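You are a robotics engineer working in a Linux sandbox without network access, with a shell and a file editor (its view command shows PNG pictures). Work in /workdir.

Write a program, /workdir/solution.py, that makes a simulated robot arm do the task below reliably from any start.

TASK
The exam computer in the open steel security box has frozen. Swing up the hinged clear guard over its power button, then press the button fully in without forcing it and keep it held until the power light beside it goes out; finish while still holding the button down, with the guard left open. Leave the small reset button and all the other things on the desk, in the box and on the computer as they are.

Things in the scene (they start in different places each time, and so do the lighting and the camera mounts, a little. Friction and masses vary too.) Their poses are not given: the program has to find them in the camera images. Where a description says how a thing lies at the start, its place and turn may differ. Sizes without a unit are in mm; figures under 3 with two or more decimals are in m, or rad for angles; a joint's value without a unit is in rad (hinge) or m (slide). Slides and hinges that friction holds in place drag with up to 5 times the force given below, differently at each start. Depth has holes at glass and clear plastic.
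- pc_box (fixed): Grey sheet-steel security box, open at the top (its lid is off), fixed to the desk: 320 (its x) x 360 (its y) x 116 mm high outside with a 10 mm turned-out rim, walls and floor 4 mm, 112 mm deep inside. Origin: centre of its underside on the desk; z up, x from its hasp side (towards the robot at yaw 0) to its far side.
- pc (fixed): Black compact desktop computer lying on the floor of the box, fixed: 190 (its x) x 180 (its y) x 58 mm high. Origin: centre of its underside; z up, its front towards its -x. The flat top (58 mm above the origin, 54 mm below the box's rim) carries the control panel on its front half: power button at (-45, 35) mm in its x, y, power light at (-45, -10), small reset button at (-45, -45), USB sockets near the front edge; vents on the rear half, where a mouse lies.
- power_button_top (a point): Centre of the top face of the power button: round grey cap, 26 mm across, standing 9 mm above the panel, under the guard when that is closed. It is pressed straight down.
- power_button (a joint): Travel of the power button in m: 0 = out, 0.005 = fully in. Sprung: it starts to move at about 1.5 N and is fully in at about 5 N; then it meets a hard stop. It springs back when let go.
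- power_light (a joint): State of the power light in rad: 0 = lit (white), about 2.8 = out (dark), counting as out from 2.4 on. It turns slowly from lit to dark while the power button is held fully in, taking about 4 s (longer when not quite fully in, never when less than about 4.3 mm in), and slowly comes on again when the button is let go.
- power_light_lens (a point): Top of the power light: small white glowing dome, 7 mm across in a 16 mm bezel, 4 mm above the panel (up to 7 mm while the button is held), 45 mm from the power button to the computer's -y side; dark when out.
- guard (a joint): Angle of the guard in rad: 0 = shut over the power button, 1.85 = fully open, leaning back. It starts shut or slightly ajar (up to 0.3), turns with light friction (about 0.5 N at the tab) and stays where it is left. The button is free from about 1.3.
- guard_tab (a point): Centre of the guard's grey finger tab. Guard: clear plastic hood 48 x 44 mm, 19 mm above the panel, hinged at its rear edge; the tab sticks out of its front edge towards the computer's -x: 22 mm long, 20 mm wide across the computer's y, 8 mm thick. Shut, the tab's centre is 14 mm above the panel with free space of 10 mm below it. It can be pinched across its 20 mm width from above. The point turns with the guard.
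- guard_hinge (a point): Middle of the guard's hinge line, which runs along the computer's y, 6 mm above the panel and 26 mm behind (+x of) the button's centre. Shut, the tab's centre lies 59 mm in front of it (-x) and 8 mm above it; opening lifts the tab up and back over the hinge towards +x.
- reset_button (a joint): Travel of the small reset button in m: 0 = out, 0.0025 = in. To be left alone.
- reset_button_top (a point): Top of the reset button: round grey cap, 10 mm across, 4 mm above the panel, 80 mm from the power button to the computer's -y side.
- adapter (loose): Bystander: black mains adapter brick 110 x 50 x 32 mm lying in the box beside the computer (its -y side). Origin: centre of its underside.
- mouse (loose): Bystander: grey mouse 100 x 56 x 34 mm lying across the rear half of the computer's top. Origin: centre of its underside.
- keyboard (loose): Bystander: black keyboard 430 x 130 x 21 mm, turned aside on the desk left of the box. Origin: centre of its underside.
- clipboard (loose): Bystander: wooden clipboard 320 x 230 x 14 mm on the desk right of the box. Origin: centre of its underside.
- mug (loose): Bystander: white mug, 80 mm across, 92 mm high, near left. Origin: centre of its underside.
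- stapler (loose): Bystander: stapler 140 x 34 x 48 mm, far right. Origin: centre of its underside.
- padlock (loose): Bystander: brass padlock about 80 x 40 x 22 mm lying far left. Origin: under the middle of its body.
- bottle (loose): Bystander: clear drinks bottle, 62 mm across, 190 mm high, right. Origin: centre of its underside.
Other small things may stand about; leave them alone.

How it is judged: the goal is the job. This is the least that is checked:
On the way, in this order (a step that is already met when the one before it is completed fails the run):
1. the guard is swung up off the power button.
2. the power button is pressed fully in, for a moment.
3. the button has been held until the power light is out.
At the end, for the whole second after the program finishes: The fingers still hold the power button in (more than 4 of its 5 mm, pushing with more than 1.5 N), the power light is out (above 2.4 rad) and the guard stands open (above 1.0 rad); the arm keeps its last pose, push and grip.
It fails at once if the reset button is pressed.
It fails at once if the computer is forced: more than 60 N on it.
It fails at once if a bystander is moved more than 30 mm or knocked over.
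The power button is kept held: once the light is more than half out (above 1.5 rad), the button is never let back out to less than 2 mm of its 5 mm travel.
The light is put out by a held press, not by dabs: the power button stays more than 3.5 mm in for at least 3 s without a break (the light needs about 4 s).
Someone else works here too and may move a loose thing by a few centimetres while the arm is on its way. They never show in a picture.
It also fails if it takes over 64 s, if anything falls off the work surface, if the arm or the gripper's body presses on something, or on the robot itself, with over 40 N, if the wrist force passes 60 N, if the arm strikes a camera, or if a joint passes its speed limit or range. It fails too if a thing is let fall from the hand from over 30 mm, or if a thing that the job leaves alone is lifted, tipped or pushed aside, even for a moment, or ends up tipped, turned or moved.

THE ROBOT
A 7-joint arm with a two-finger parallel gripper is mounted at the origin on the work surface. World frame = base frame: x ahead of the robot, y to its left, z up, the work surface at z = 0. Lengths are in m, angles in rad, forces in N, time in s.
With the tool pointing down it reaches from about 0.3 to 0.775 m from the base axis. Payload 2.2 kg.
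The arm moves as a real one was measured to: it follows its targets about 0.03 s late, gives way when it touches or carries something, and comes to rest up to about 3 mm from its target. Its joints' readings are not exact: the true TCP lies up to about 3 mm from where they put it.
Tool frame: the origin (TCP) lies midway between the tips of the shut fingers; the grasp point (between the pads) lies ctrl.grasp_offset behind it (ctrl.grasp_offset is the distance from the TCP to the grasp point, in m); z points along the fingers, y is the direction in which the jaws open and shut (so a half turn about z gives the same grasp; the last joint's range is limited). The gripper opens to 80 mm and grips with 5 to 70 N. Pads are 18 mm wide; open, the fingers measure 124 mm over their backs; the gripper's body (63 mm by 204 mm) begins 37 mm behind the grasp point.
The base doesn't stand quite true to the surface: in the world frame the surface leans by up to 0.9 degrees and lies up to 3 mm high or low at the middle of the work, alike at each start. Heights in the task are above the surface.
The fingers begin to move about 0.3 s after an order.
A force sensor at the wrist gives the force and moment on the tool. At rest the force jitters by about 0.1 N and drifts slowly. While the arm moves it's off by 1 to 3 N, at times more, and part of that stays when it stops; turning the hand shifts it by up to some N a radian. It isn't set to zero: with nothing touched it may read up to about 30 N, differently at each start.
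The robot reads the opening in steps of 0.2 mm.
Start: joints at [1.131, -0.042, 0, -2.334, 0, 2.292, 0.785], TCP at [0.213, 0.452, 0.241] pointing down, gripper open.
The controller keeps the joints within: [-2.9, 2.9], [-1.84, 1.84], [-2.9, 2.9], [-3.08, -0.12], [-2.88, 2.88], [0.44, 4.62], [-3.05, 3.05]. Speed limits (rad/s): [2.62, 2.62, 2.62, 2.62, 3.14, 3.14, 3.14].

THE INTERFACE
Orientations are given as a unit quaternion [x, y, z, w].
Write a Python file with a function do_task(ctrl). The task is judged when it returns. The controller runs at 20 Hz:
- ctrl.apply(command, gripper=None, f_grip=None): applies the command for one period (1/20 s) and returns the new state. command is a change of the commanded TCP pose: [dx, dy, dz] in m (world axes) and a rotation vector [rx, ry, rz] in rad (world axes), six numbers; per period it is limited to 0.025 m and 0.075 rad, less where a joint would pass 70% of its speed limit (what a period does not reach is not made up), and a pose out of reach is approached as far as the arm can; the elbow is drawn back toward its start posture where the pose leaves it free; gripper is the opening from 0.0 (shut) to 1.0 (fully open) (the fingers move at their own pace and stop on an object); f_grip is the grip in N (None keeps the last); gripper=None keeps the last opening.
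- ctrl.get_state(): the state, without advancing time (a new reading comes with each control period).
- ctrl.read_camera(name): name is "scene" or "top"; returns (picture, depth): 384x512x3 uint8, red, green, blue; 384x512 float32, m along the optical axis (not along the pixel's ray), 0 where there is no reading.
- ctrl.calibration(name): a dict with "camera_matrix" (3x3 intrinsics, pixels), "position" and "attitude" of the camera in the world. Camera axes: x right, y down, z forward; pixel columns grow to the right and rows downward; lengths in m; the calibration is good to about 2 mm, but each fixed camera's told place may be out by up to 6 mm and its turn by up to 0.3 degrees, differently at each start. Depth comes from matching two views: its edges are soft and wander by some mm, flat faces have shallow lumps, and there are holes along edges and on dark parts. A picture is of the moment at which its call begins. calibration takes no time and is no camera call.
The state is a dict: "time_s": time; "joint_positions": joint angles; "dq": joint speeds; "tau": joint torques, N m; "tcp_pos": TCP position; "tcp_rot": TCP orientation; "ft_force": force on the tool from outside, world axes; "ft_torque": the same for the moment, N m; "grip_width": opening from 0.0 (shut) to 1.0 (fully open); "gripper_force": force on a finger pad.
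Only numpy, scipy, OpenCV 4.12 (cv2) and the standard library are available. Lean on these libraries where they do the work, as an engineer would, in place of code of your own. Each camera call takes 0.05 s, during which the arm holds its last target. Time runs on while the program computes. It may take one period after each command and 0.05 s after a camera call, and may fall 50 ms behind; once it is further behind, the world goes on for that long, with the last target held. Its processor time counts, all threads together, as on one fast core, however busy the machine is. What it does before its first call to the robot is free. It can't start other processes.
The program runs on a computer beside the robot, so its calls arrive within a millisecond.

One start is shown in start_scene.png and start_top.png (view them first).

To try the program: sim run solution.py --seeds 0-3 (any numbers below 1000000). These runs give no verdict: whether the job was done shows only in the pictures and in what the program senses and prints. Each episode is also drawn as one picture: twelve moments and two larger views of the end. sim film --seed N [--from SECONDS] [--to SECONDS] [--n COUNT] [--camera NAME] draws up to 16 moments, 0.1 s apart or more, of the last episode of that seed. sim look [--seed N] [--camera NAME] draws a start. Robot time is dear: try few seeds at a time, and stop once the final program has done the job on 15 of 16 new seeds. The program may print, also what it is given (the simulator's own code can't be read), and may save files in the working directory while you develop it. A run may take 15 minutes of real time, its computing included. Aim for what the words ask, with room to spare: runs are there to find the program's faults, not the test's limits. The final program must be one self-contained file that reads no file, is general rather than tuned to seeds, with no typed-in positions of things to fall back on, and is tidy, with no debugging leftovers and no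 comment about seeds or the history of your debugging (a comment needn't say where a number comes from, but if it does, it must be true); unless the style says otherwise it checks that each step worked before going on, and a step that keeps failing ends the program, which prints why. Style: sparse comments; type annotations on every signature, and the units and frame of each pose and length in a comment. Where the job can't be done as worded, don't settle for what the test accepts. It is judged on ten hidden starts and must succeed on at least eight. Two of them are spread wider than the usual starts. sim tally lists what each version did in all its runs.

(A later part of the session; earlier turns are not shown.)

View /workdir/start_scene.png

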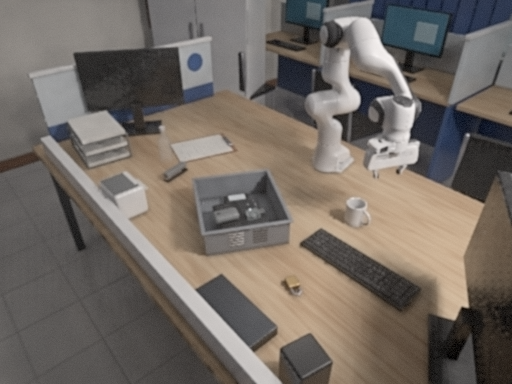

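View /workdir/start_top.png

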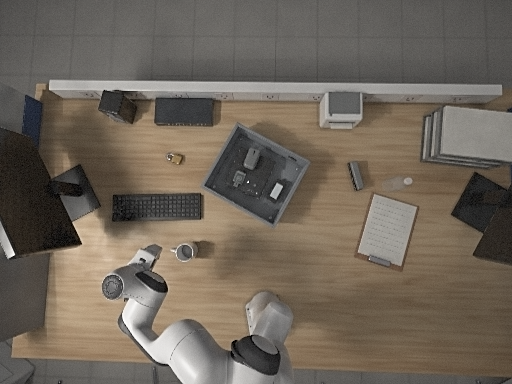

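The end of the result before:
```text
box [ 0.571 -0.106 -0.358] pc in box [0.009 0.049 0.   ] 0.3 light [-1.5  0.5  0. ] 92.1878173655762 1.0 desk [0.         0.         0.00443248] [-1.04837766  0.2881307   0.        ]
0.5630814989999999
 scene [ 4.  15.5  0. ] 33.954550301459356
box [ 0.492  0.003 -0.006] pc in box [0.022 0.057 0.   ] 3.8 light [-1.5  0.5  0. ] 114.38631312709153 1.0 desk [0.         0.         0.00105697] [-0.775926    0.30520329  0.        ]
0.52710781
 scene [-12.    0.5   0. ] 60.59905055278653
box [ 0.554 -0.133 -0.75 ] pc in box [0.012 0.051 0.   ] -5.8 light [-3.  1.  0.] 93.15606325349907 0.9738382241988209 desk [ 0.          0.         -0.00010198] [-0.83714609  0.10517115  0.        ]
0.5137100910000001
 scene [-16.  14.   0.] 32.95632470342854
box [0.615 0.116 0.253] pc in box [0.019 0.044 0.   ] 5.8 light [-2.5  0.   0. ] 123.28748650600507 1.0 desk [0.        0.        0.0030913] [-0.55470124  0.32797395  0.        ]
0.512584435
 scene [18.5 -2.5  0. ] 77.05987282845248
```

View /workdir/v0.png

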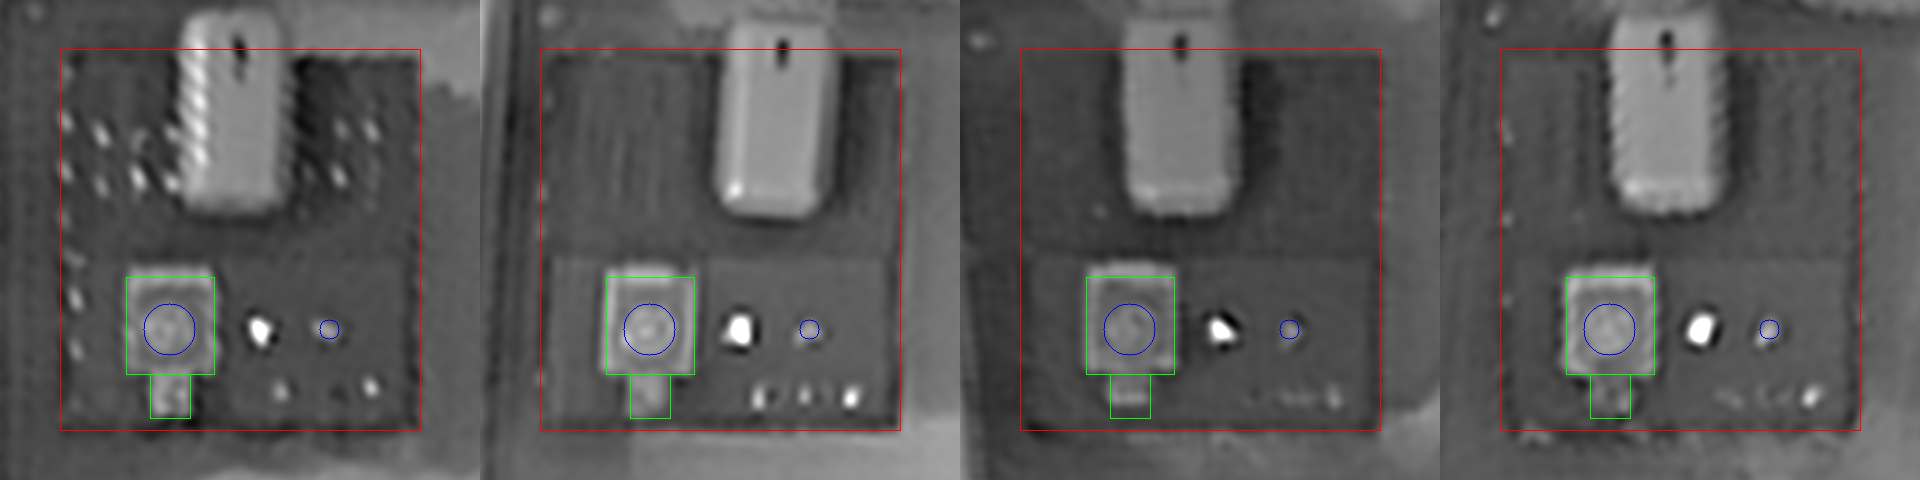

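```bash
cd /workdir; cat > arm.py <<'E'

class Arm:
    """Cartesian moves of the TCP. Positions in m, speeds in m/s and forces in N, world frame."""

    def __init__(self, ctrl: Any) -> None:
        self.ctrl = ctrl
        self.state = ctrl.get_state()
        self.target = np.array(self.state["tcp_pos"])
        self.target_rot = Rotation.from_quat(self.state["tcp_rot"])
        self.bias = np.array(self.state["ft_force"])

    @property
    def pos(self) -> Array:
        return np.array(self.state["tcp_pos"])

    @property
    def force(self) -> Array:
        return self.state["ft_force"] - self.bias

    def step(self, shift=np.zeros(3), turn=np.zeros(3), gripper=None, f_grip=None):
        self.state = self.ctrl.apply(np.concatenate([shift, turn]), gripper=gripper, f_grip=f_grip)
        self.target = self.target + shift
        self.target_rot = Rotation.from_rotvec(turn) * self.target_rot

    def wait(self,t):
        for _ in range(round(t/.05)): self.step()

    def tare(self):
        f=[]
        for _ in range(4): self.step(); f.append(self.state['ft_force'])
        self.bias=np.mean(f,0)

    def move(self,goal,rot,speed):
        shift=goal-self.target; turn=(rot*self.target_rot.inv()).as_rotvec()
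        n=int(np.ceil(1.5*max(np.linalg.norm(shift)/speed,np.linalg.norm(turn)/1.0,.3)/.05))
        s=np.linspace(0,1,n+1)
        for d in np.diff(s*s*(3-2*s)): self.step(shift*d,turn*d)
E
cat > logc.py <<'E'
import pickle,time
class Log:
    def __init__(s,c): s.c=c; s.log=[]; s.pics=[]; s.grasp_offset=c.grasp_offset; s.extra={}
    def apply(s,cmd,gripper=None,f_grip=None):
        st=s.c.apply(cmd,gripper=gripper,f_grip=f_grip); s.log.append((np.array(cmd),st)); return st
    def get_state(s): return s.c.get_state()
    def calibration(s,n): return s.c.calibration(n)
    def read_camera(s,n):
        r=s.c.read_camera(n); s.pics.append((len(s.log),n,r)); return r
    def save(s):
        cal={n:s.c.calibration(n) for n in('top','scene')}
        name='%d'%round(cal['top']['position'][0]*1e5)
        print('log',name)
        pickle.dump(dict(log=s.log,pics=s.pics,cal=cal,extra=s.extra),open('/workdir/d/log_%s.pkl'%name,'wb'))
E
cat per.py arm.py logc.py > e1.py; cat >> e1.py <<'E'
def do_task(c):
    ctrl=Log(c)
    try: run(ctrl)
    finally: ctrl.save()
def run(ctrl):
    v=View(ctrl,'top',8); panel,rim=locate(v); a=Arm(ctrl)
    ctrl.extra['panel']=(panel.origin.copy(),panel.rot.as_quat())
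    att=panel.rot*Rotation.from_euler('yx',[8,6],degrees=True)*Rotation.from_euler('x',np.pi)
    a.step(gripper=0,f_grip=40)
    p=panel.world(np.array([-.072,.035,.18])); a.move(p,att,.4)
    a.move(panel.world(np.array([-.072,.035,.05])),att,.15); a.wait(.3); a.tare()
    def probe(d,L,F,v):
        d=panel.rot.apply(d)
        for i in range(int(L/v/.05)):
            a.step(d*v*.05)
            if -a.force@d>F: break
        print(a.state['time_s'],panel.local(a.pos)*1000,panel.local(a.target)*1000,a.force)
    probe([0,0,-1],.05,9,.012); a.wait(.5)
    panel.origin=panel.world(np.array([0,0,panel.local(a.pos)[2]-.0195]))
    a.move(panel.world(np.array([-.072,.035,.03])),att,.05)
    a.move(panel.world(np.array([-.114,.035,.03])),att,.08)
    a.move(panel.world(np.array([-.114,.035,.011])),att,.05); a.wait(.3); a.tare()
    probe([1,0,0],.035,7,.01); a.wait(.5)
    x=panel.local(a.pos)[0]
    a.move(panel.world(np.array([x-.006,.035,.011])),att,.05)
    a.step(gripper=.65,f_grip=10); a.wait(1.)
    a.move(panel.world(np.array([x+.017,.035,.011])),att,.05); a.wait(.3); a.tare()
    a.step(gripper=0,f_grip=10); a.wait(2.)
    print(a.state['grip_width']*80,a.force)
E
cat > plot.py <<'E'
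import pickle,sys,numpy as np
from scipy.spatial.transform import Rotation as R
np.set_printoptions(precision=1,suppress=True,linewidth=200,floatmode='fixed')
z=pickle.load(open('d/log_%s.pkl'%sys.argv[1],'rb')); o,q=z['extra']['panel']; r=R.from_quat(q).inv()
t0,t1,k=map(float,sys.argv[2:5]); tg=z['log'][0][1]['tcp_pos'].copy(); b=None
for i,(c,s) in enumerate(z['log']):
    tg=tg+c[:3]
    if t0<=s['time_s']<=t1 and i%k==0:
        if b is None: b=s['ft_force']
        print('%.2f'%s['time_s'],r.apply(s['tcp_pos']-o)*1e3,r.apply(tg-s['tcp_pos'])*1e3,r.apply(s['ft_force']-b),'%.1f %.1f'%(s['grip_width']*80,s['gripper_force']))
E
sim run e1.py --seeds 0-1
```

```text
seed 0: ran (17.92 s, 0.17 s of it while the program computed)
  peaks (forces smoothed over 0.04 s; joint_speed as a share of its limit): {'wrist_N': 11.44, 'joint_speed': 0.21}
  printed:
    box [ 0.492  0.003 -0.006] pc in box [0.022 0.057 0.   ] 3.8 light [-1.5  0.5  0. ] 114.38631407853731 1.0 desk [0.         0.         0.00105697] [-0.77592633  0.30520283  0.        ]
    6.9667 [-72.87233426  35.67738325  19.74788345] [-72.   35.   15.2] [-3.9252956  -0.70554194 10.34467045]
    11.3667 [-103.12322388   35.53930675   11.65477076] [-99.  35.  11.] [-7.20297202 -0.66822508  3.14152451]
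    20.074534161490686 [ 0.72148968 -4.58834772 -0.23139763]
    log 44158
seed 1: ran (18.92 s, 0.17 s of it while the program computed)
  peaks (forces smoothed over 0.04 s; joint_speed as a share of its limit): {'wrist_N': 14.89, 'joint_speed': 0.23}
  printed:
    box [0.615 0.116 0.253] pc in box [0.019 0.044 0.   ] 5.8 light [-2.5  0.   0. ] 123.28748785776509 1.0 desk [0.        0.        0.0030913] [-0.5547016   0.32797373  0.        ]
    7.275 [-72.29595434  35.49514857  16.53223654] [-72.   35.   11.6] [-2.24359217 -1.25193599  9.22509906]
    12.375 [-96.27997242  35.46279667  11.46646515] [-92.  35.  11.] [-6.76089065 -2.95576348  2.26164925]
    20.27329192546584 [  5.72456966 -12.51833387  -1.3864708 ]
    log 42418
seed 0 drawn, picture: /workdir/pics/film_6_0.png
seed 1 drawn, picture: /workdir/pics/film_6_1.png
2 run
```

```bash
cd /workdir; python3 plot.py 44158 0 20 2; python3 plot.py 42418 14.5 20 2
```

View /workdir/pics/film_6_0.png

```text
0.62 [-278.3  404.7  184.7] [0.0 0.0 0.0] [0.0 0.0 0.0] 79.9 0.0
0.72 [-277.3  404.0  184.6] [ 1.2 -3.2  0.0] [-1.5  0.7  0.0] 79.9 0.0
0.82 [-271.9  396.8  183.7] [ 1.9 -7.1  0.9] [-2.9  1.9  0.5] 79.9 0.0
0.92 [-261.5  380.1  183.3] [ 1.2 -7.7  1.0] [-1.1  0.3 -2.4] 77.9 0.0
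1.02 [-249.0  357.7  183.8] [ 1.2 -7.7  0.2] [ 1.5  1.2 -0.3] 69.2 0.0
1.12 [-235.0  331.8  183.7] [ 2.1 -8.4  0.0] [-1.6  2.1 -0.1] 59.4 0.0
1.22 [-218.6  302.4  183.0] [ 2.3 -8.8  0.3] [ 1.6  1.5 -1.8] 49.5 0.0
1.32 [-200.7  270.1  182.5] [ 2.3 -8.5  0.4] [-2.6  0.7 -1.2] 39.6 0.0
1.42 [-182.4  236.4  182.3] [ 2.6 -8.1  0.2] [-0.9  0.5 -2.2] 29.6 0.0
1.52 [-164.1  202.5  181.9] [ 3.0 -7.8  0.2] [ 1.4  2.2 -0.6] 19.7 0.0
1.62 [-146.3  168.8  181.1] [ 3.5 -6.9  0.5] [-0.1  2.0  0.9] 9.7 0.0
1.72 [-129.9  136.4  181.4] [ 4.4 -5.5 -0.1] [ 1.2  2.1 -0.4] 1.6 0.0
1.82 [-114.0  107.0  181.4] [ 4.3 -4.5 -0.5] [-0.1  0.3 -1.4] 0.4 0.0
1.92 [-99.4  81.6 180.5] [ 3.5 -3.8  0.0] [ 2.2 -0.7  0.5] 0.4 0.0
2.02 [-87.4  60.7 179.9] [ 2.6 -2.8  0.4] [ 0.8 -1.0 -0.1] 0.4 0.0
2.12 [-78.5  45.0 180.0] [ 1.7 -1.4  0.2] [-0.0 -1.3  0.8] 0.4 0.0
2.22 [-73.0  35.6 180.0] [0.5 0.4 0.0] [-0.4 -1.6  0.0] 0.4 0.0
2.32 [-71.4  33.2 179.8] [-0.6  1.8 -0.4] [ 0.5 -0.6  0.3] 0.4 0.0
2.42 [-72.4  35.6 178.5] [ 0.4 -0.6 -3.3] [0.2 0.3 0.3] 0.4 0.0
2.52 [-72.8  35.9 172.4] [ 0.8 -0.9 -5.0] [-0.3 -0.5  0.3] 0.4 0.0
2.62 [-72.7  34.7 161.3] [ 0.7  0.3 -4.5] [ 0.3 -0.8 -0.2] 0.4 0.0
2.72 [-72.7  34.8 148.4] [ 0.7  0.2 -4.4] [ 0.9  1.1 -1.4] 0.4 0.0
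2.82 [-72.8  35.3 134.8] [ 0.8 -0.3 -4.9] [ 0.6  0.2 -0.0] 0.4 0.0
2.92 [-72.9  35.2 120.0] [ 0.9 -0.2 -5.0] [ 1.7 -0.4 -0.2] 0.4 0.0
3.02 [-72.9  34.9 104.7] [ 0.9  0.1 -4.6] [-0.7 -2.5  1.2] 0.4 0.0
3.12 [-72.8  35.0  90.0] [ 0.8 -0.0 -4.1] [ 1.0 -0.2 -0.8] 0.4 0.0
3.22 [-72.7  35.1  76.7] [ 0.7 -0.1 -3.5] [-0.2 -1.4  0.3] 0.4 0.0
3.32 [-72.6  35.1  65.3] [ 0.6 -0.1 -2.7] [ 1.1 -1.9 -0.7] 0.4 0.0
3.42 [-72.4  35.1  56.5] [ 0.4 -0.1 -1.7] [-0.9 -0.5 -0.1] 0.4 0.0
3.52 [-72.2  35.2  51.1] [ 0.2 -0.2 -0.5] [ 0.5  0.2 -1.2] 0.4 0.0
3.62 [-72.1  35.3  49.6] [ 0.1 -0.3  0.4] [-0.1 -0.1 -0.5] 0.4 0.0
3.72 [-72.0  35.4  49.7] [ 0.0 -0.4  0.3] [ 0.1 -0.2 -0.3] 0.4 0.0
3.82 [-72.0  35.5  49.6] [ 0.0 -0.5  0.4] [ 0.5 -0.2 -0.3] 0.4 0.0
3.92 [-72.0  35.7  49.5] [-0.0 -0.7  0.5] [ 0.3 -0.2 -0.5] 0.4 0.0
4.02 [-71.9  35.7  49.5] [-0.1 -0.7  0.5] [-0.0 -0.0 -0.2] 0.4 0.0
4.12 [-71.9  35.6  49.5] [-0.1 -0.6 -0.1] [ 0.2 -0.4 -0.3] 0.4 0.0
4.22 [-71.9  35.7  49.4] [-0.1 -0.7 -1.2] [ 0.5 -0.3  0.0] 0.4 0.0
4.32 [-72.1  35.7  48.7] [ 0.1 -0.7 -1.7] [ 0.4 -0.1 -0.2] 0.4 0.0
4.42 [-72.2  35.7  47.1] [ 0.2 -0.7 -1.3] [-0.2 -0.0 -0.4] 0.4 0.0
4.52 [-72.1  35.7  45.7] [ 0.1 -0.7 -1.1] [ 0.4 -0.3 -0.5] 0.4 0.0
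4.62 [-72.1  35.7  44.6] [ 0.1 -0.7 -1.2] [ 0.2 -0.5 -0.2] 0.4 0.0
4.72 [-72.1  35.7  43.6] [ 0.1 -0.7 -1.4] [ 0.1 -0.5  0.0] 0.4 0.0
4.82 [-72.1  35.7  42.3] [ 0.1 -0.7 -1.3] [ 0.3 -0.4 -0.4] 0.4 0.0
4.92 [-72.1  35.7  41.0] [ 0.1 -0.7 -1.2] [ 0.5 -0.3 -0.1] 0.4 0.0
5.02 [-72.1  35.7  39.9] [ 0.1 -0.7 -1.3] [ 0.3 -0.6 -0.4] 0.4 0.0
5.12 [-72.1  35.7  38.7] [ 0.1 -0.7 -1.3] [-0.1 -0.3 -0.3] 0.4 0.0
5.22 [-72.1  35.7  37.5] [ 0.1 -0.7 -1.3] [ 0.4 -0.9  0.1] 0.4 0.0
5.32 [-72.1  35.7  36.3] [ 0.1 -0.7 -1.3] [ 0.4 -0.5 -0.6] 0.4 0.0
5.42 [-72.1  35.7  35.1] [ 0.1 -0.7 -1.3] [ 0.2 -0.1 -0.6] 0.4 0.0
5.52 [-72.2  35.6  33.9] [ 0.2 -0.6 -1.3] [-0.0 -0.8  0.2] 0.4 0.0
5.62 [-72.2  35.6  32.7] [ 0.2 -0.6 -1.3] [ 0.1 -0.1  0.0] 0.4 0.0
5.72 [-72.2  35.6  31.4] [ 0.2 -0.6 -1.2] [ 0.5 -0.9 -0.1] 0.4 0.0
5.82 [-72.2  35.6  30.2] [ 0.2 -0.6 -1.2] [ 0.5 -0.5 -0.1] 0.4 0.0
5.92 [-72.3  35.6  29.0] [ 0.3 -0.6 -1.2] [ 0.7 -0.5  0.1] 0.4 0.0
6.02 [-72.3  35.6  27.9] [ 0.3 -0.6 -1.3] [-0.2 -0.2  1.0] 0.4 0.5
6.12 [-72.5  35.6  27.1] [ 0.5 -0.6 -1.7] [-0.5 -0.1  0.9] 0.4 0.6
6.22 [-72.5  35.6  26.1] [ 0.5 -0.6 -1.9] [-0.4 -0.9  1.3] 0.4 0.6
6.32 [-72.6  35.7  24.6] [ 0.6 -0.7 -1.6] [-0.9 -0.5  1.3] 0.4 0.6
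6.42 [-72.7  35.7  23.3] [ 0.7 -0.7 -1.5] [-0.9 -0.1  0.8] 0.4 0.6
6.52 [-72.7  35.7  22.2] [ 0.7 -0.7 -1.6] [-1.1 -0.6  1.0] 0.4 0.6
6.62 [-72.8  35.7  21.0] [ 0.8 -0.7 -1.6] [-0.8 -0.1  1.2] 0.4 0.6
6.72 [-72.9  35.7  19.9] [ 0.9 -0.7 -1.7] [-2.3 -0.6  6.6] 0.4 3.7
6.82 [-72.8  35.7  19.9] [ 0.8 -0.7 -2.9] [-2.9 -0.5  6.2] 0.4 3.4
6.92 [-72.9  35.7  19.8] [ 0.9 -0.7 -4.0] [-3.5 -0.6  8.7] 0.4 4.4
7.02 [-72.9  35.7  19.7] [ 0.9 -0.7 -4.5] [-4.0 -0.7 10.3] 0.4 5.2
7.12 [-72.9  35.7  19.7] [ 0.9 -0.7 -4.5] [-3.9 -0.7 10.4] 0.4 5.3
7.22 [-72.9  35.7  19.7] [ 0.9 -0.7 -4.5] [-4.0 -0.7 10.4] 0.4 5.3
7.32 [-72.9  35.7  19.7] [ 0.9 -0.7 -4.5] [-4.0 -0.7 10.4] 0.4 5.3
7.42 [-72.9  35.7  19.7] [ 0.9 -0.7 -4.5] [-4.1 -0.7 10.2] 0.4 5.3
7.52 [-72.9  35.7  19.7] [ 0.9 -0.7 -4.1] [-3.9 -0.7 10.3] 0.4 5.3
7.62 [-72.8  35.7  19.9] [ 0.8 -0.7 -1.5] [-3.8 -0.5  6.4] 0.4 3.3
7.72 [-72.3  35.7  20.6] [ 0.3 -0.7  2.1] [ 0.2  0.3 -1.0] 0.4 0.0
7.82 [-71.1  35.6  24.0] [-0.9 -0.6  3.0] [ 0.9  0.3 -0.9] 0.4 0.0
7.92 [-71.1  35.7  29.1] [-0.9 -0.7  0.7] [0.4 1.1 0.7] 0.4 0.0
8.02 [-71.1  35.8  31.4] [-1.3 -0.8 -1.2] [ 0.5 -0.6  0.3] 0.4 0.0
8.12 [-73.5  35.7  30.1] [-2.3 -0.7  0.2] [ 0.5  0.0 -0.0] 0.4 0.0
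8.22 [-78.3  35.6  28.9] [-3.4 -0.6  1.3] [ 0.3  0.1 -0.1] 0.4 0.0
8.32 [-85.5  35.5  29.5] [-3.5 -0.5  0.7] [ 0.3 -0.8  0.0] 0.4 0.0
8.42 [-93.9  35.4  30.1] [-3.0 -0.4  0.1] [-0.1 -0.4  0.4] 0.4 0.0
8.52 [-101.7   35.3   30.0] [-2.5 -0.3  0.2] [-0.1  0.5 -0.2] 0.4 0.0
8.62 [-108.3   35.3   29.8] [-1.9 -0.3  0.4] [ 0.3 -1.5 -1.0] 0.4 0.0
8.72 [-112.7   35.3   30.0] [-0.8 -0.3  0.3] [ 0.2 -0.5  0.5] 0.4 0.0
8.82 [-114.1   35.3   30.2] [ 0.2 -0.3 -0.3] [ 0.1 -0.2 -0.4] 0.4 0.0
8.92 [-114.0   35.2   29.9] [ 0.0 -0.2 -2.6] [ 0.4 -0.3  0.5] 0.4 0.0
9.02 [-114.3   35.2   26.6] [ 0.3 -0.2 -3.5] [ 0.1 -0.6  0.8] 0.4 0.0
9.12 [-114.8   35.2   20.6] [ 0.8 -0.2 -2.2] [-0.3 -0.9  0.2] 0.4 0.0
9.22 [-115.0   35.1   15.3] [ 1.0 -0.1 -1.1] [-0.1 -1.1 -0.9] 0.4 0.0
9.32 [-114.7   35.1   12.3] [ 0.7 -0.1 -0.7] [ 0.4 -0.4 -0.5] 0.4 0.0
9.42 [-114.5   35.1   11.4] [ 0.5 -0.1 -0.2] [ 0.5 -0.3 -0.3] 0.4 0.0
9.52 [-114.3   35.2   11.6] [ 0.3 -0.2 -0.3] [ 0.4 -0.3 -0.2] 0.4 0.0
9.62 [-114.2   35.2   11.6] [ 0.2 -0.2 -0.4] [ 0.6 -0.4 -0.1] 0.4 0.0
9.72 [-114.2   35.3   11.6] [ 0.2 -0.3 -0.4] [ 0.4 -0.4 -0.3] 0.4 0.0
9.82 [-114.2   35.3   11.6] [ 0.2 -0.3 -0.4] [ 0.5 -0.4 -0.2] 0.4 0.0
9.92 [-114.2   35.3   11.6] [ 0.7 -0.3 -0.4] [ 0.3 -0.3 -0.4] 0.4 0.0
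10.02 [-113.4   35.3   12.0] [ 0.9 -0.3 -0.8] [-0.0 -0.1 -0.6] 0.4 0.0
10.12 [-112.1   35.3   12.2] [ 0.6 -0.3 -1.0] [ 0.8 -0.3 -0.3] 0.4 0.0
10.22 [-111.1   35.4   11.9] [ 0.6 -0.4 -0.7] [-0.0 -0.1 -0.3] 0.4 0.0
10.32 [-110.1   35.5   11.8] [ 0.6 -0.5 -0.5] [ 0.3 -0.7 -0.3] 0.4 0.0
10.42 [-109.1   35.6   11.9] [ 0.6 -0.6 -0.7] [ 0.2 -0.2  0.1] 0.4 0.0
10.52 [-108.1   35.6   12.0] [ 0.6 -0.6 -0.7] [ 0.3 -0.3 -0.2] 0.4 0.0
10.62 [-107.1   35.6   11.9] [ 0.6 -0.6 -0.7] [ 0.4 -0.6 -0.2] 0.4 0.0
10.72 [-106.1   35.6   11.9] [ 0.6 -0.6 -0.6] [ 0.4 -0.5  0.4] 0.4 0.0
10.82 [-105.1   35.6   11.9] [ 0.6 -0.6 -0.7] [ 0.0 -0.7 -0.1] 0.4 0.0
10.92 [-104.1   35.6   11.9] [ 0.6 -0.6 -0.7] [ 0.5 -0.4 -0.1] 0.4 0.0
11.02 [-103.5   35.6   11.8] [ 1.0 -0.6 -0.6] [-0.8 -0.4  0.6] 0.4 0.6
11.12 [-103.4   35.5   11.9] [ 1.9 -0.5 -0.7] [-2.3 -0.5  0.3] 0.4 1.2
11.22 [-103.3   35.6   11.9] [ 2.8 -0.6 -0.6] [-4.5 -0.3  1.7] 0.4 2.4
11.32 [-103.2   35.5   11.9] [ 3.7 -0.5 -0.6] [-6.0 -0.7  2.5] 0.4 3.1
11.42 [-103.1   35.5   11.9] [ 4.1 -0.5 -0.7] [-6.8 -0.8  2.6] 0.4 3.6
11.52 [-103.1   35.5   11.9] [ 4.1 -0.5 -0.7] [-6.8 -0.6  2.8] 0.4 3.6
11.62 [-103.1   35.5   11.9] [ 4.1 -0.5 -0.7] [-6.8 -0.6  2.7] 0.4 3.6
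11.72 [-103.1   35.5   11.9] [ 4.1 -0.5 -0.7] [-6.8 -0.6  2.7] 0.4 3.6
11.82 [-103.1   35.5   11.9] [ 4.1 -0.5 -0.7] [-6.6 -0.6  2.5] 0.4 3.6
11.92 [-103.1   35.6   11.9] [ 3.8 -0.6 -0.7] [-6.6 -0.7  2.7] 0.4 3.6
12.02 [-103.3   35.6   11.8] [ 1.7 -0.6 -0.6] [-4.3 -0.9  2.8] 0.4 2.5
12.12 [-103.7   35.6   11.7] [-1.2 -0.6 -0.4] [-0.1 -0.5  0.7] 0.4 0.4
12.22 [-105.9   35.5   10.8] [-2.0 -0.5  0.4] [ 0.5 -0.6 -0.1] 0.4 0.0
12.32 [-108.8   35.4   10.4] [-0.3 -0.4  0.8] [-0.0  0.1 -0.6] 0.4 0.0
12.42 [-109.0   35.4   11.1] [-0.2 -0.4  0.1] [-0.1  0.3 -0.1] 0.4 0.0
12.52 [-108.9   35.2   11.2] [-0.2 -0.2  0.1] [ 0.5 -0.0 -0.3] 0.4 0.0
12.62 [-108.9   35.3   11.2] [-0.2 -0.3  0.1] [ 0.3 -0.1 -0.2] 0.4 0.0
12.72 [-108.9   35.3   11.2] [-0.2 -0.3  0.1] [ 0.3 -0.1 -0.4] 6.6 0.0
12.82 [-108.9   35.3   11.2] [-0.2 -0.3  0.1] [ 0.4 -0.1 -0.4] 16.1 0.0
12.92 [-108.9   35.3   11.2] [-0.2 -0.3  0.1] [ 0.4 -0.2 -0.4] 26.0 0.0
13.02 [-108.9   35.3   11.2] [-0.2 -0.3  0.1] [ 0.6 -0.1 -0.3] 36.0 0.0
13.12 [-108.9   35.3   11.2] [-0.2 -0.3  0.1] [ 0.5 -0.1 -0.2] 45.9 0.0
13.22 [-108.9   35.3   11.2] [-0.2 -0.3  0.1] [ 0.4 -0.1 -0.1] 51.3 0.0
13.32 [-108.9   35.3   11.2] [-0.2 -0.3  0.0] [ 0.5 -0.3 -0.2] 51.9 0.0
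13.42 [-108.9   35.3   11.2] [ 0.1 -0.3  0.0] [ 0.4 -0.1 -0.2] 52.1 0.0
13.52 [-108.1   35.3   11.6] [ 1.7 -0.3 -0.3] [-0.4  0.6 -0.3] 52.1 0.0
13.62 [-104.5   35.5   12.5] [ 2.1 -0.5 -1.2] [-0.3 -0.0 -0.8] 52.1 0.0
13.72 [-99.8  35.8  12.2] [ 2.2 -0.9 -1.0] [-0.2  0.2 -0.6] 52.1 0.0
13.82 [-94.5  35.9  11.8] [ 1.6 -0.9 -0.5] [-0.2 -0.9 -0.5] 52.1 0.0
13.92 [-90.0  36.0  11.7] [ 1.2 -1.0 -0.5] [-0.3 -0.7 -0.4] 52.1 0.0
14.02 [-87.0  36.1  11.9] [ 0.5 -1.1 -0.6] [-0.0 -0.1  0.2] 52.1 0.0
14.12 [-86.0  36.1  11.8] [-0.1 -1.1 -0.6] [ 0.5 -0.2 -0.1] 52.1 0.0
14.22 [-86.0  36.1  11.8] [-0.1 -1.1 -0.5] [ 0.1 -0.2 -0.2] 52.1 0.0
14.32 [-86.0  36.0  11.8] [-0.1 -1.0 -0.5] [ 0.0 -0.0 -0.2] 52.1 0.0
14.42 [-86.0  36.0  11.8] [-0.1 -1.0 -0.5] [ 0.2 -0.0 -0.1] 52.1 0.0
14.52 [-86.0  35.9  11.8] [-0.1 -0.9 -0.5] [ 0.1 -0.1 -0.2] 52.1 0.0
14.62 [-86.0  35.8  11.8] [-0.1 -0.8 -0.5] [ 0.1 -0.2 -0.2] 52.1 0.0
14.72 [-86.0  35.8  11.8] [-0.1 -0.8 -0.5] [ 0.1 -0.3 -0.2] 52.1 0.0
14.82 [-86.0  35.7  11.8] [-0.1 -0.7 -0.5] [ 0.0 -0.2 -0.3] 52.1 0.0
14.92 [-86.0  35.6  11.7] [-0.2 -0.6 -0.5] [ 0.2 -0.3 -0.4] 49.9 0.0
15.02 [-86.0  35.6  11.7] [-0.2 -0.6 -0.5] [-0.0 -0.3 -0.4] 41.1 0.0
15.12 [-86.0  35.6  11.7] [-0.2 -0.6 -0.5] [ 0.1 -0.3 -0.3] 31.4 0.0
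15.22 [-86.0  33.4  11.5] [-0.1  1.6 -0.3] [ 1.5 -6.8 -1.5] 21.7 3.2
15.32 [-86.0  32.8  11.5] [-0.2  2.2 -0.3] [ 0.7 -7.7 -0.5] 20.1 10.0
15.42 [-85.9  32.6  11.5] [-0.2  2.4 -0.3] [ 0.3 -5.4 -0.3] 20.1 10.0
15.52 [-85.9  32.6  11.5] [-0.2  2.4 -0.3] [ 0.4 -4.9 -0.5] 20.1 10.0
15.62 [-85.9  32.6  11.5] [-0.2  2.4 -0.3] [ 0.7 -4.9 -0.4] 20.1 10.0
15.72 [-85.9  32.6  11.5] [-0.2  2.4 -0.3] [ 0.6 -4.8 -0.5] 20.1 10.0
15.82 [-85.9  32.6  11.5] [-0.2  2.4 -0.3] [ 0.6 -4.8 -0.4] 20.1 10.0
15.92 [-85.9  32.6  11.5] [-0.2  2.4 -0.3] [ 0.5 -4.8 -0.6] 20.1 10.0
16.02 [-85.9  32.6  11.5] [-0.2  2.4 -0.3] [ 0.6 -4.7 -0.5] 20.1 10.0
16.12 [-85.9  32.6  11.5] [-0.2  2.4 -0.3] [ 0.6 -4.7 -0.6] 20.1 10.0
16.22 [-85.9  32.6  11.5] [-0.2  2.4 -0.3] [ 0.6 -4.8 -0.5] 20.1 10.0
16.32 [-85.9  32.6  11.5] [-0.2  2.4 -0.3] [ 0.5 -4.7 -0.5] 20.1 10.0
16.42 [-85.9  32.6  11.5] [-0.2  2.4 -0.3] [ 0.6 -4.9 -0.5] 20.1 10.0
16.52 [-85.9  32.6  11.5] [-0.2  2.4 -0.3] [ 0.5 -4.7 -0.4] 20.1 10.0
16.62 [-85.9  32.6  11.5] [-0.2  2.4 -0.3] [ 0.6 -4.8 -0.4] 20.1 10.0
14.53 [-101.1   35.5    8.3] [ 1.6 -0.5 -0.2] [0.0 0.0 0.0] 52.1 0.0
14.62 [-97.6  35.5   9.1] [ 2.1 -0.5 -1.0] [ 0.7 -0.1  0.6] 52.1 0.0
14.72 [-92.9  35.4   8.7] [ 2.1 -0.4 -0.7] [ 0.1 -0.5  0.3] 52.1 0.0
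14.82 [-87.6  35.2   8.2] [ 1.6 -0.2 -0.2] [ 0.7 -1.0  0.1] 52.1 0.0
14.93 [-83.1  35.1   8.3] [ 1.1 -0.1 -0.2] [ 0.2 -0.7 -0.0] 52.1 0.0
15.03 [-80.1  35.1   8.4] [ 0.4 -0.1 -0.4] [ 0.4 -1.4  0.1] 52.1 0.0
15.12 [-79.0  35.1   8.4] [-0.3 -0.1 -0.3] [ 0.4 -0.9  0.2] 52.1 0.0
15.22 [-79.1  35.1   8.3] [-0.2 -0.1 -0.3] [ 0.2 -0.8  0.2] 52.1 0.0
15.32 [-79.1  35.1   8.3] [-0.2 -0.1 -0.3] [ 0.3 -0.9  0.1] 52.1 0.0
15.43 [-79.1  35.1   8.3] [-0.2 -0.1 -0.3] [ 0.3 -1.0  0.2] 52.1 0.0
15.53 [-79.1  35.1   8.3] [-0.2 -0.1 -0.3] [ 0.1 -0.8  0.1] 52.1 0.0
15.62 [-79.0  35.1   8.3] [-0.2 -0.1 -0.3] [ 0.2 -0.9 -0.0] 52.1 0.0
15.72 [-79.0  35.1   8.3] [-0.2 -0.1 -0.3] [ 0.2 -1.0  0.1] 52.1 0.0
15.82 [-79.0  35.1   8.3] [-0.2 -0.1 -0.3] [ 0.2 -0.7  0.0] 52.1 0.0
15.93 [-79.0  35.2   8.3] [-0.2 -0.2 -0.3] [ 0.1 -0.7  0.0] 49.9 0.0
16.02 [-79.1  34.5   8.2] [-0.2  0.5 -0.2] [ 0.4 -8.2 -1.6] 41.3 5.0
16.12 [-79.1  29.8   7.9] [-0.2  5.2  0.1] [  1.7 -10.6  -2.6] 31.6 4.9
16.23 [-79.0  25.4   7.8] [-0.3  9.6  0.2] [  1.9 -15.1  -2.2] 21.7 7.5
16.32 [-78.9  24.7   7.9] [-0.3 10.3  0.2] [  1.0 -16.3  -1.3] 20.3 10.0
16.43 [-79.0  24.6   7.9] [-0.3 10.4  0.2] [  1.4 -14.8  -1.5] 20.3 10.0
16.52 [-79.0  24.6   7.9] [-0.3 10.4  0.2] [  1.3 -14.7  -1.6] 20.3 10.0
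16.62 [-79.0  24.6   7.9] [-0.3 10.4  0.2] [  1.4 -14.7  -1.4] 20.3 10.0
16.73 [-79.0  24.6   7.9] [-0.3 10.4  0.2] [  1.3 -14.6  -1.4] 20.3 10.0
16.82 [-79.0  24.6   7.9] [-0.3 10.4  0.2] [  1.3 -14.7  -1.4] 20.3 10.0
16.93 [-79.0  24.6   7.9] [-0.3 10.4  0.2] [  1.3 -14.7  -1.4] 20.3 10.0
17.02 [-79.0  24.6   7.9] [-0.3 10.4  0.2] [  1.2 -14.6  -1.4] 20.3 10.0
17.12 [-79.0  24.6   7.9] [-0.3 10.4  0.2] [  1.3 -14.6  -1.3] 20.3 10.0
17.23 [-79.0  24.6   7.9] [-0.3 10.4  0.2] [  1.2 -14.6  -1.5] 20.3 10.0
17.32 [-79.0  24.6   7.9] [-0.3 10.4  0.2] [  1.2 -14.6  -1.4] 20.3 10.0
17.43 [-79.0  24.6   7.9] [-0.3 10.4  0.2] [  1.3 -14.7  -1.4] 20.3 10.0
17.52 [-79.0  24.6   7.9] [-0.3 10.4  0.2] [  1.4 -14.7  -1.3] 20.3 10.0
17.62 [-79.0  24.6   7.9] [-0.3 10.4  0.2] [  1.2 -14.6  -1.3] 20.3 10.0
```

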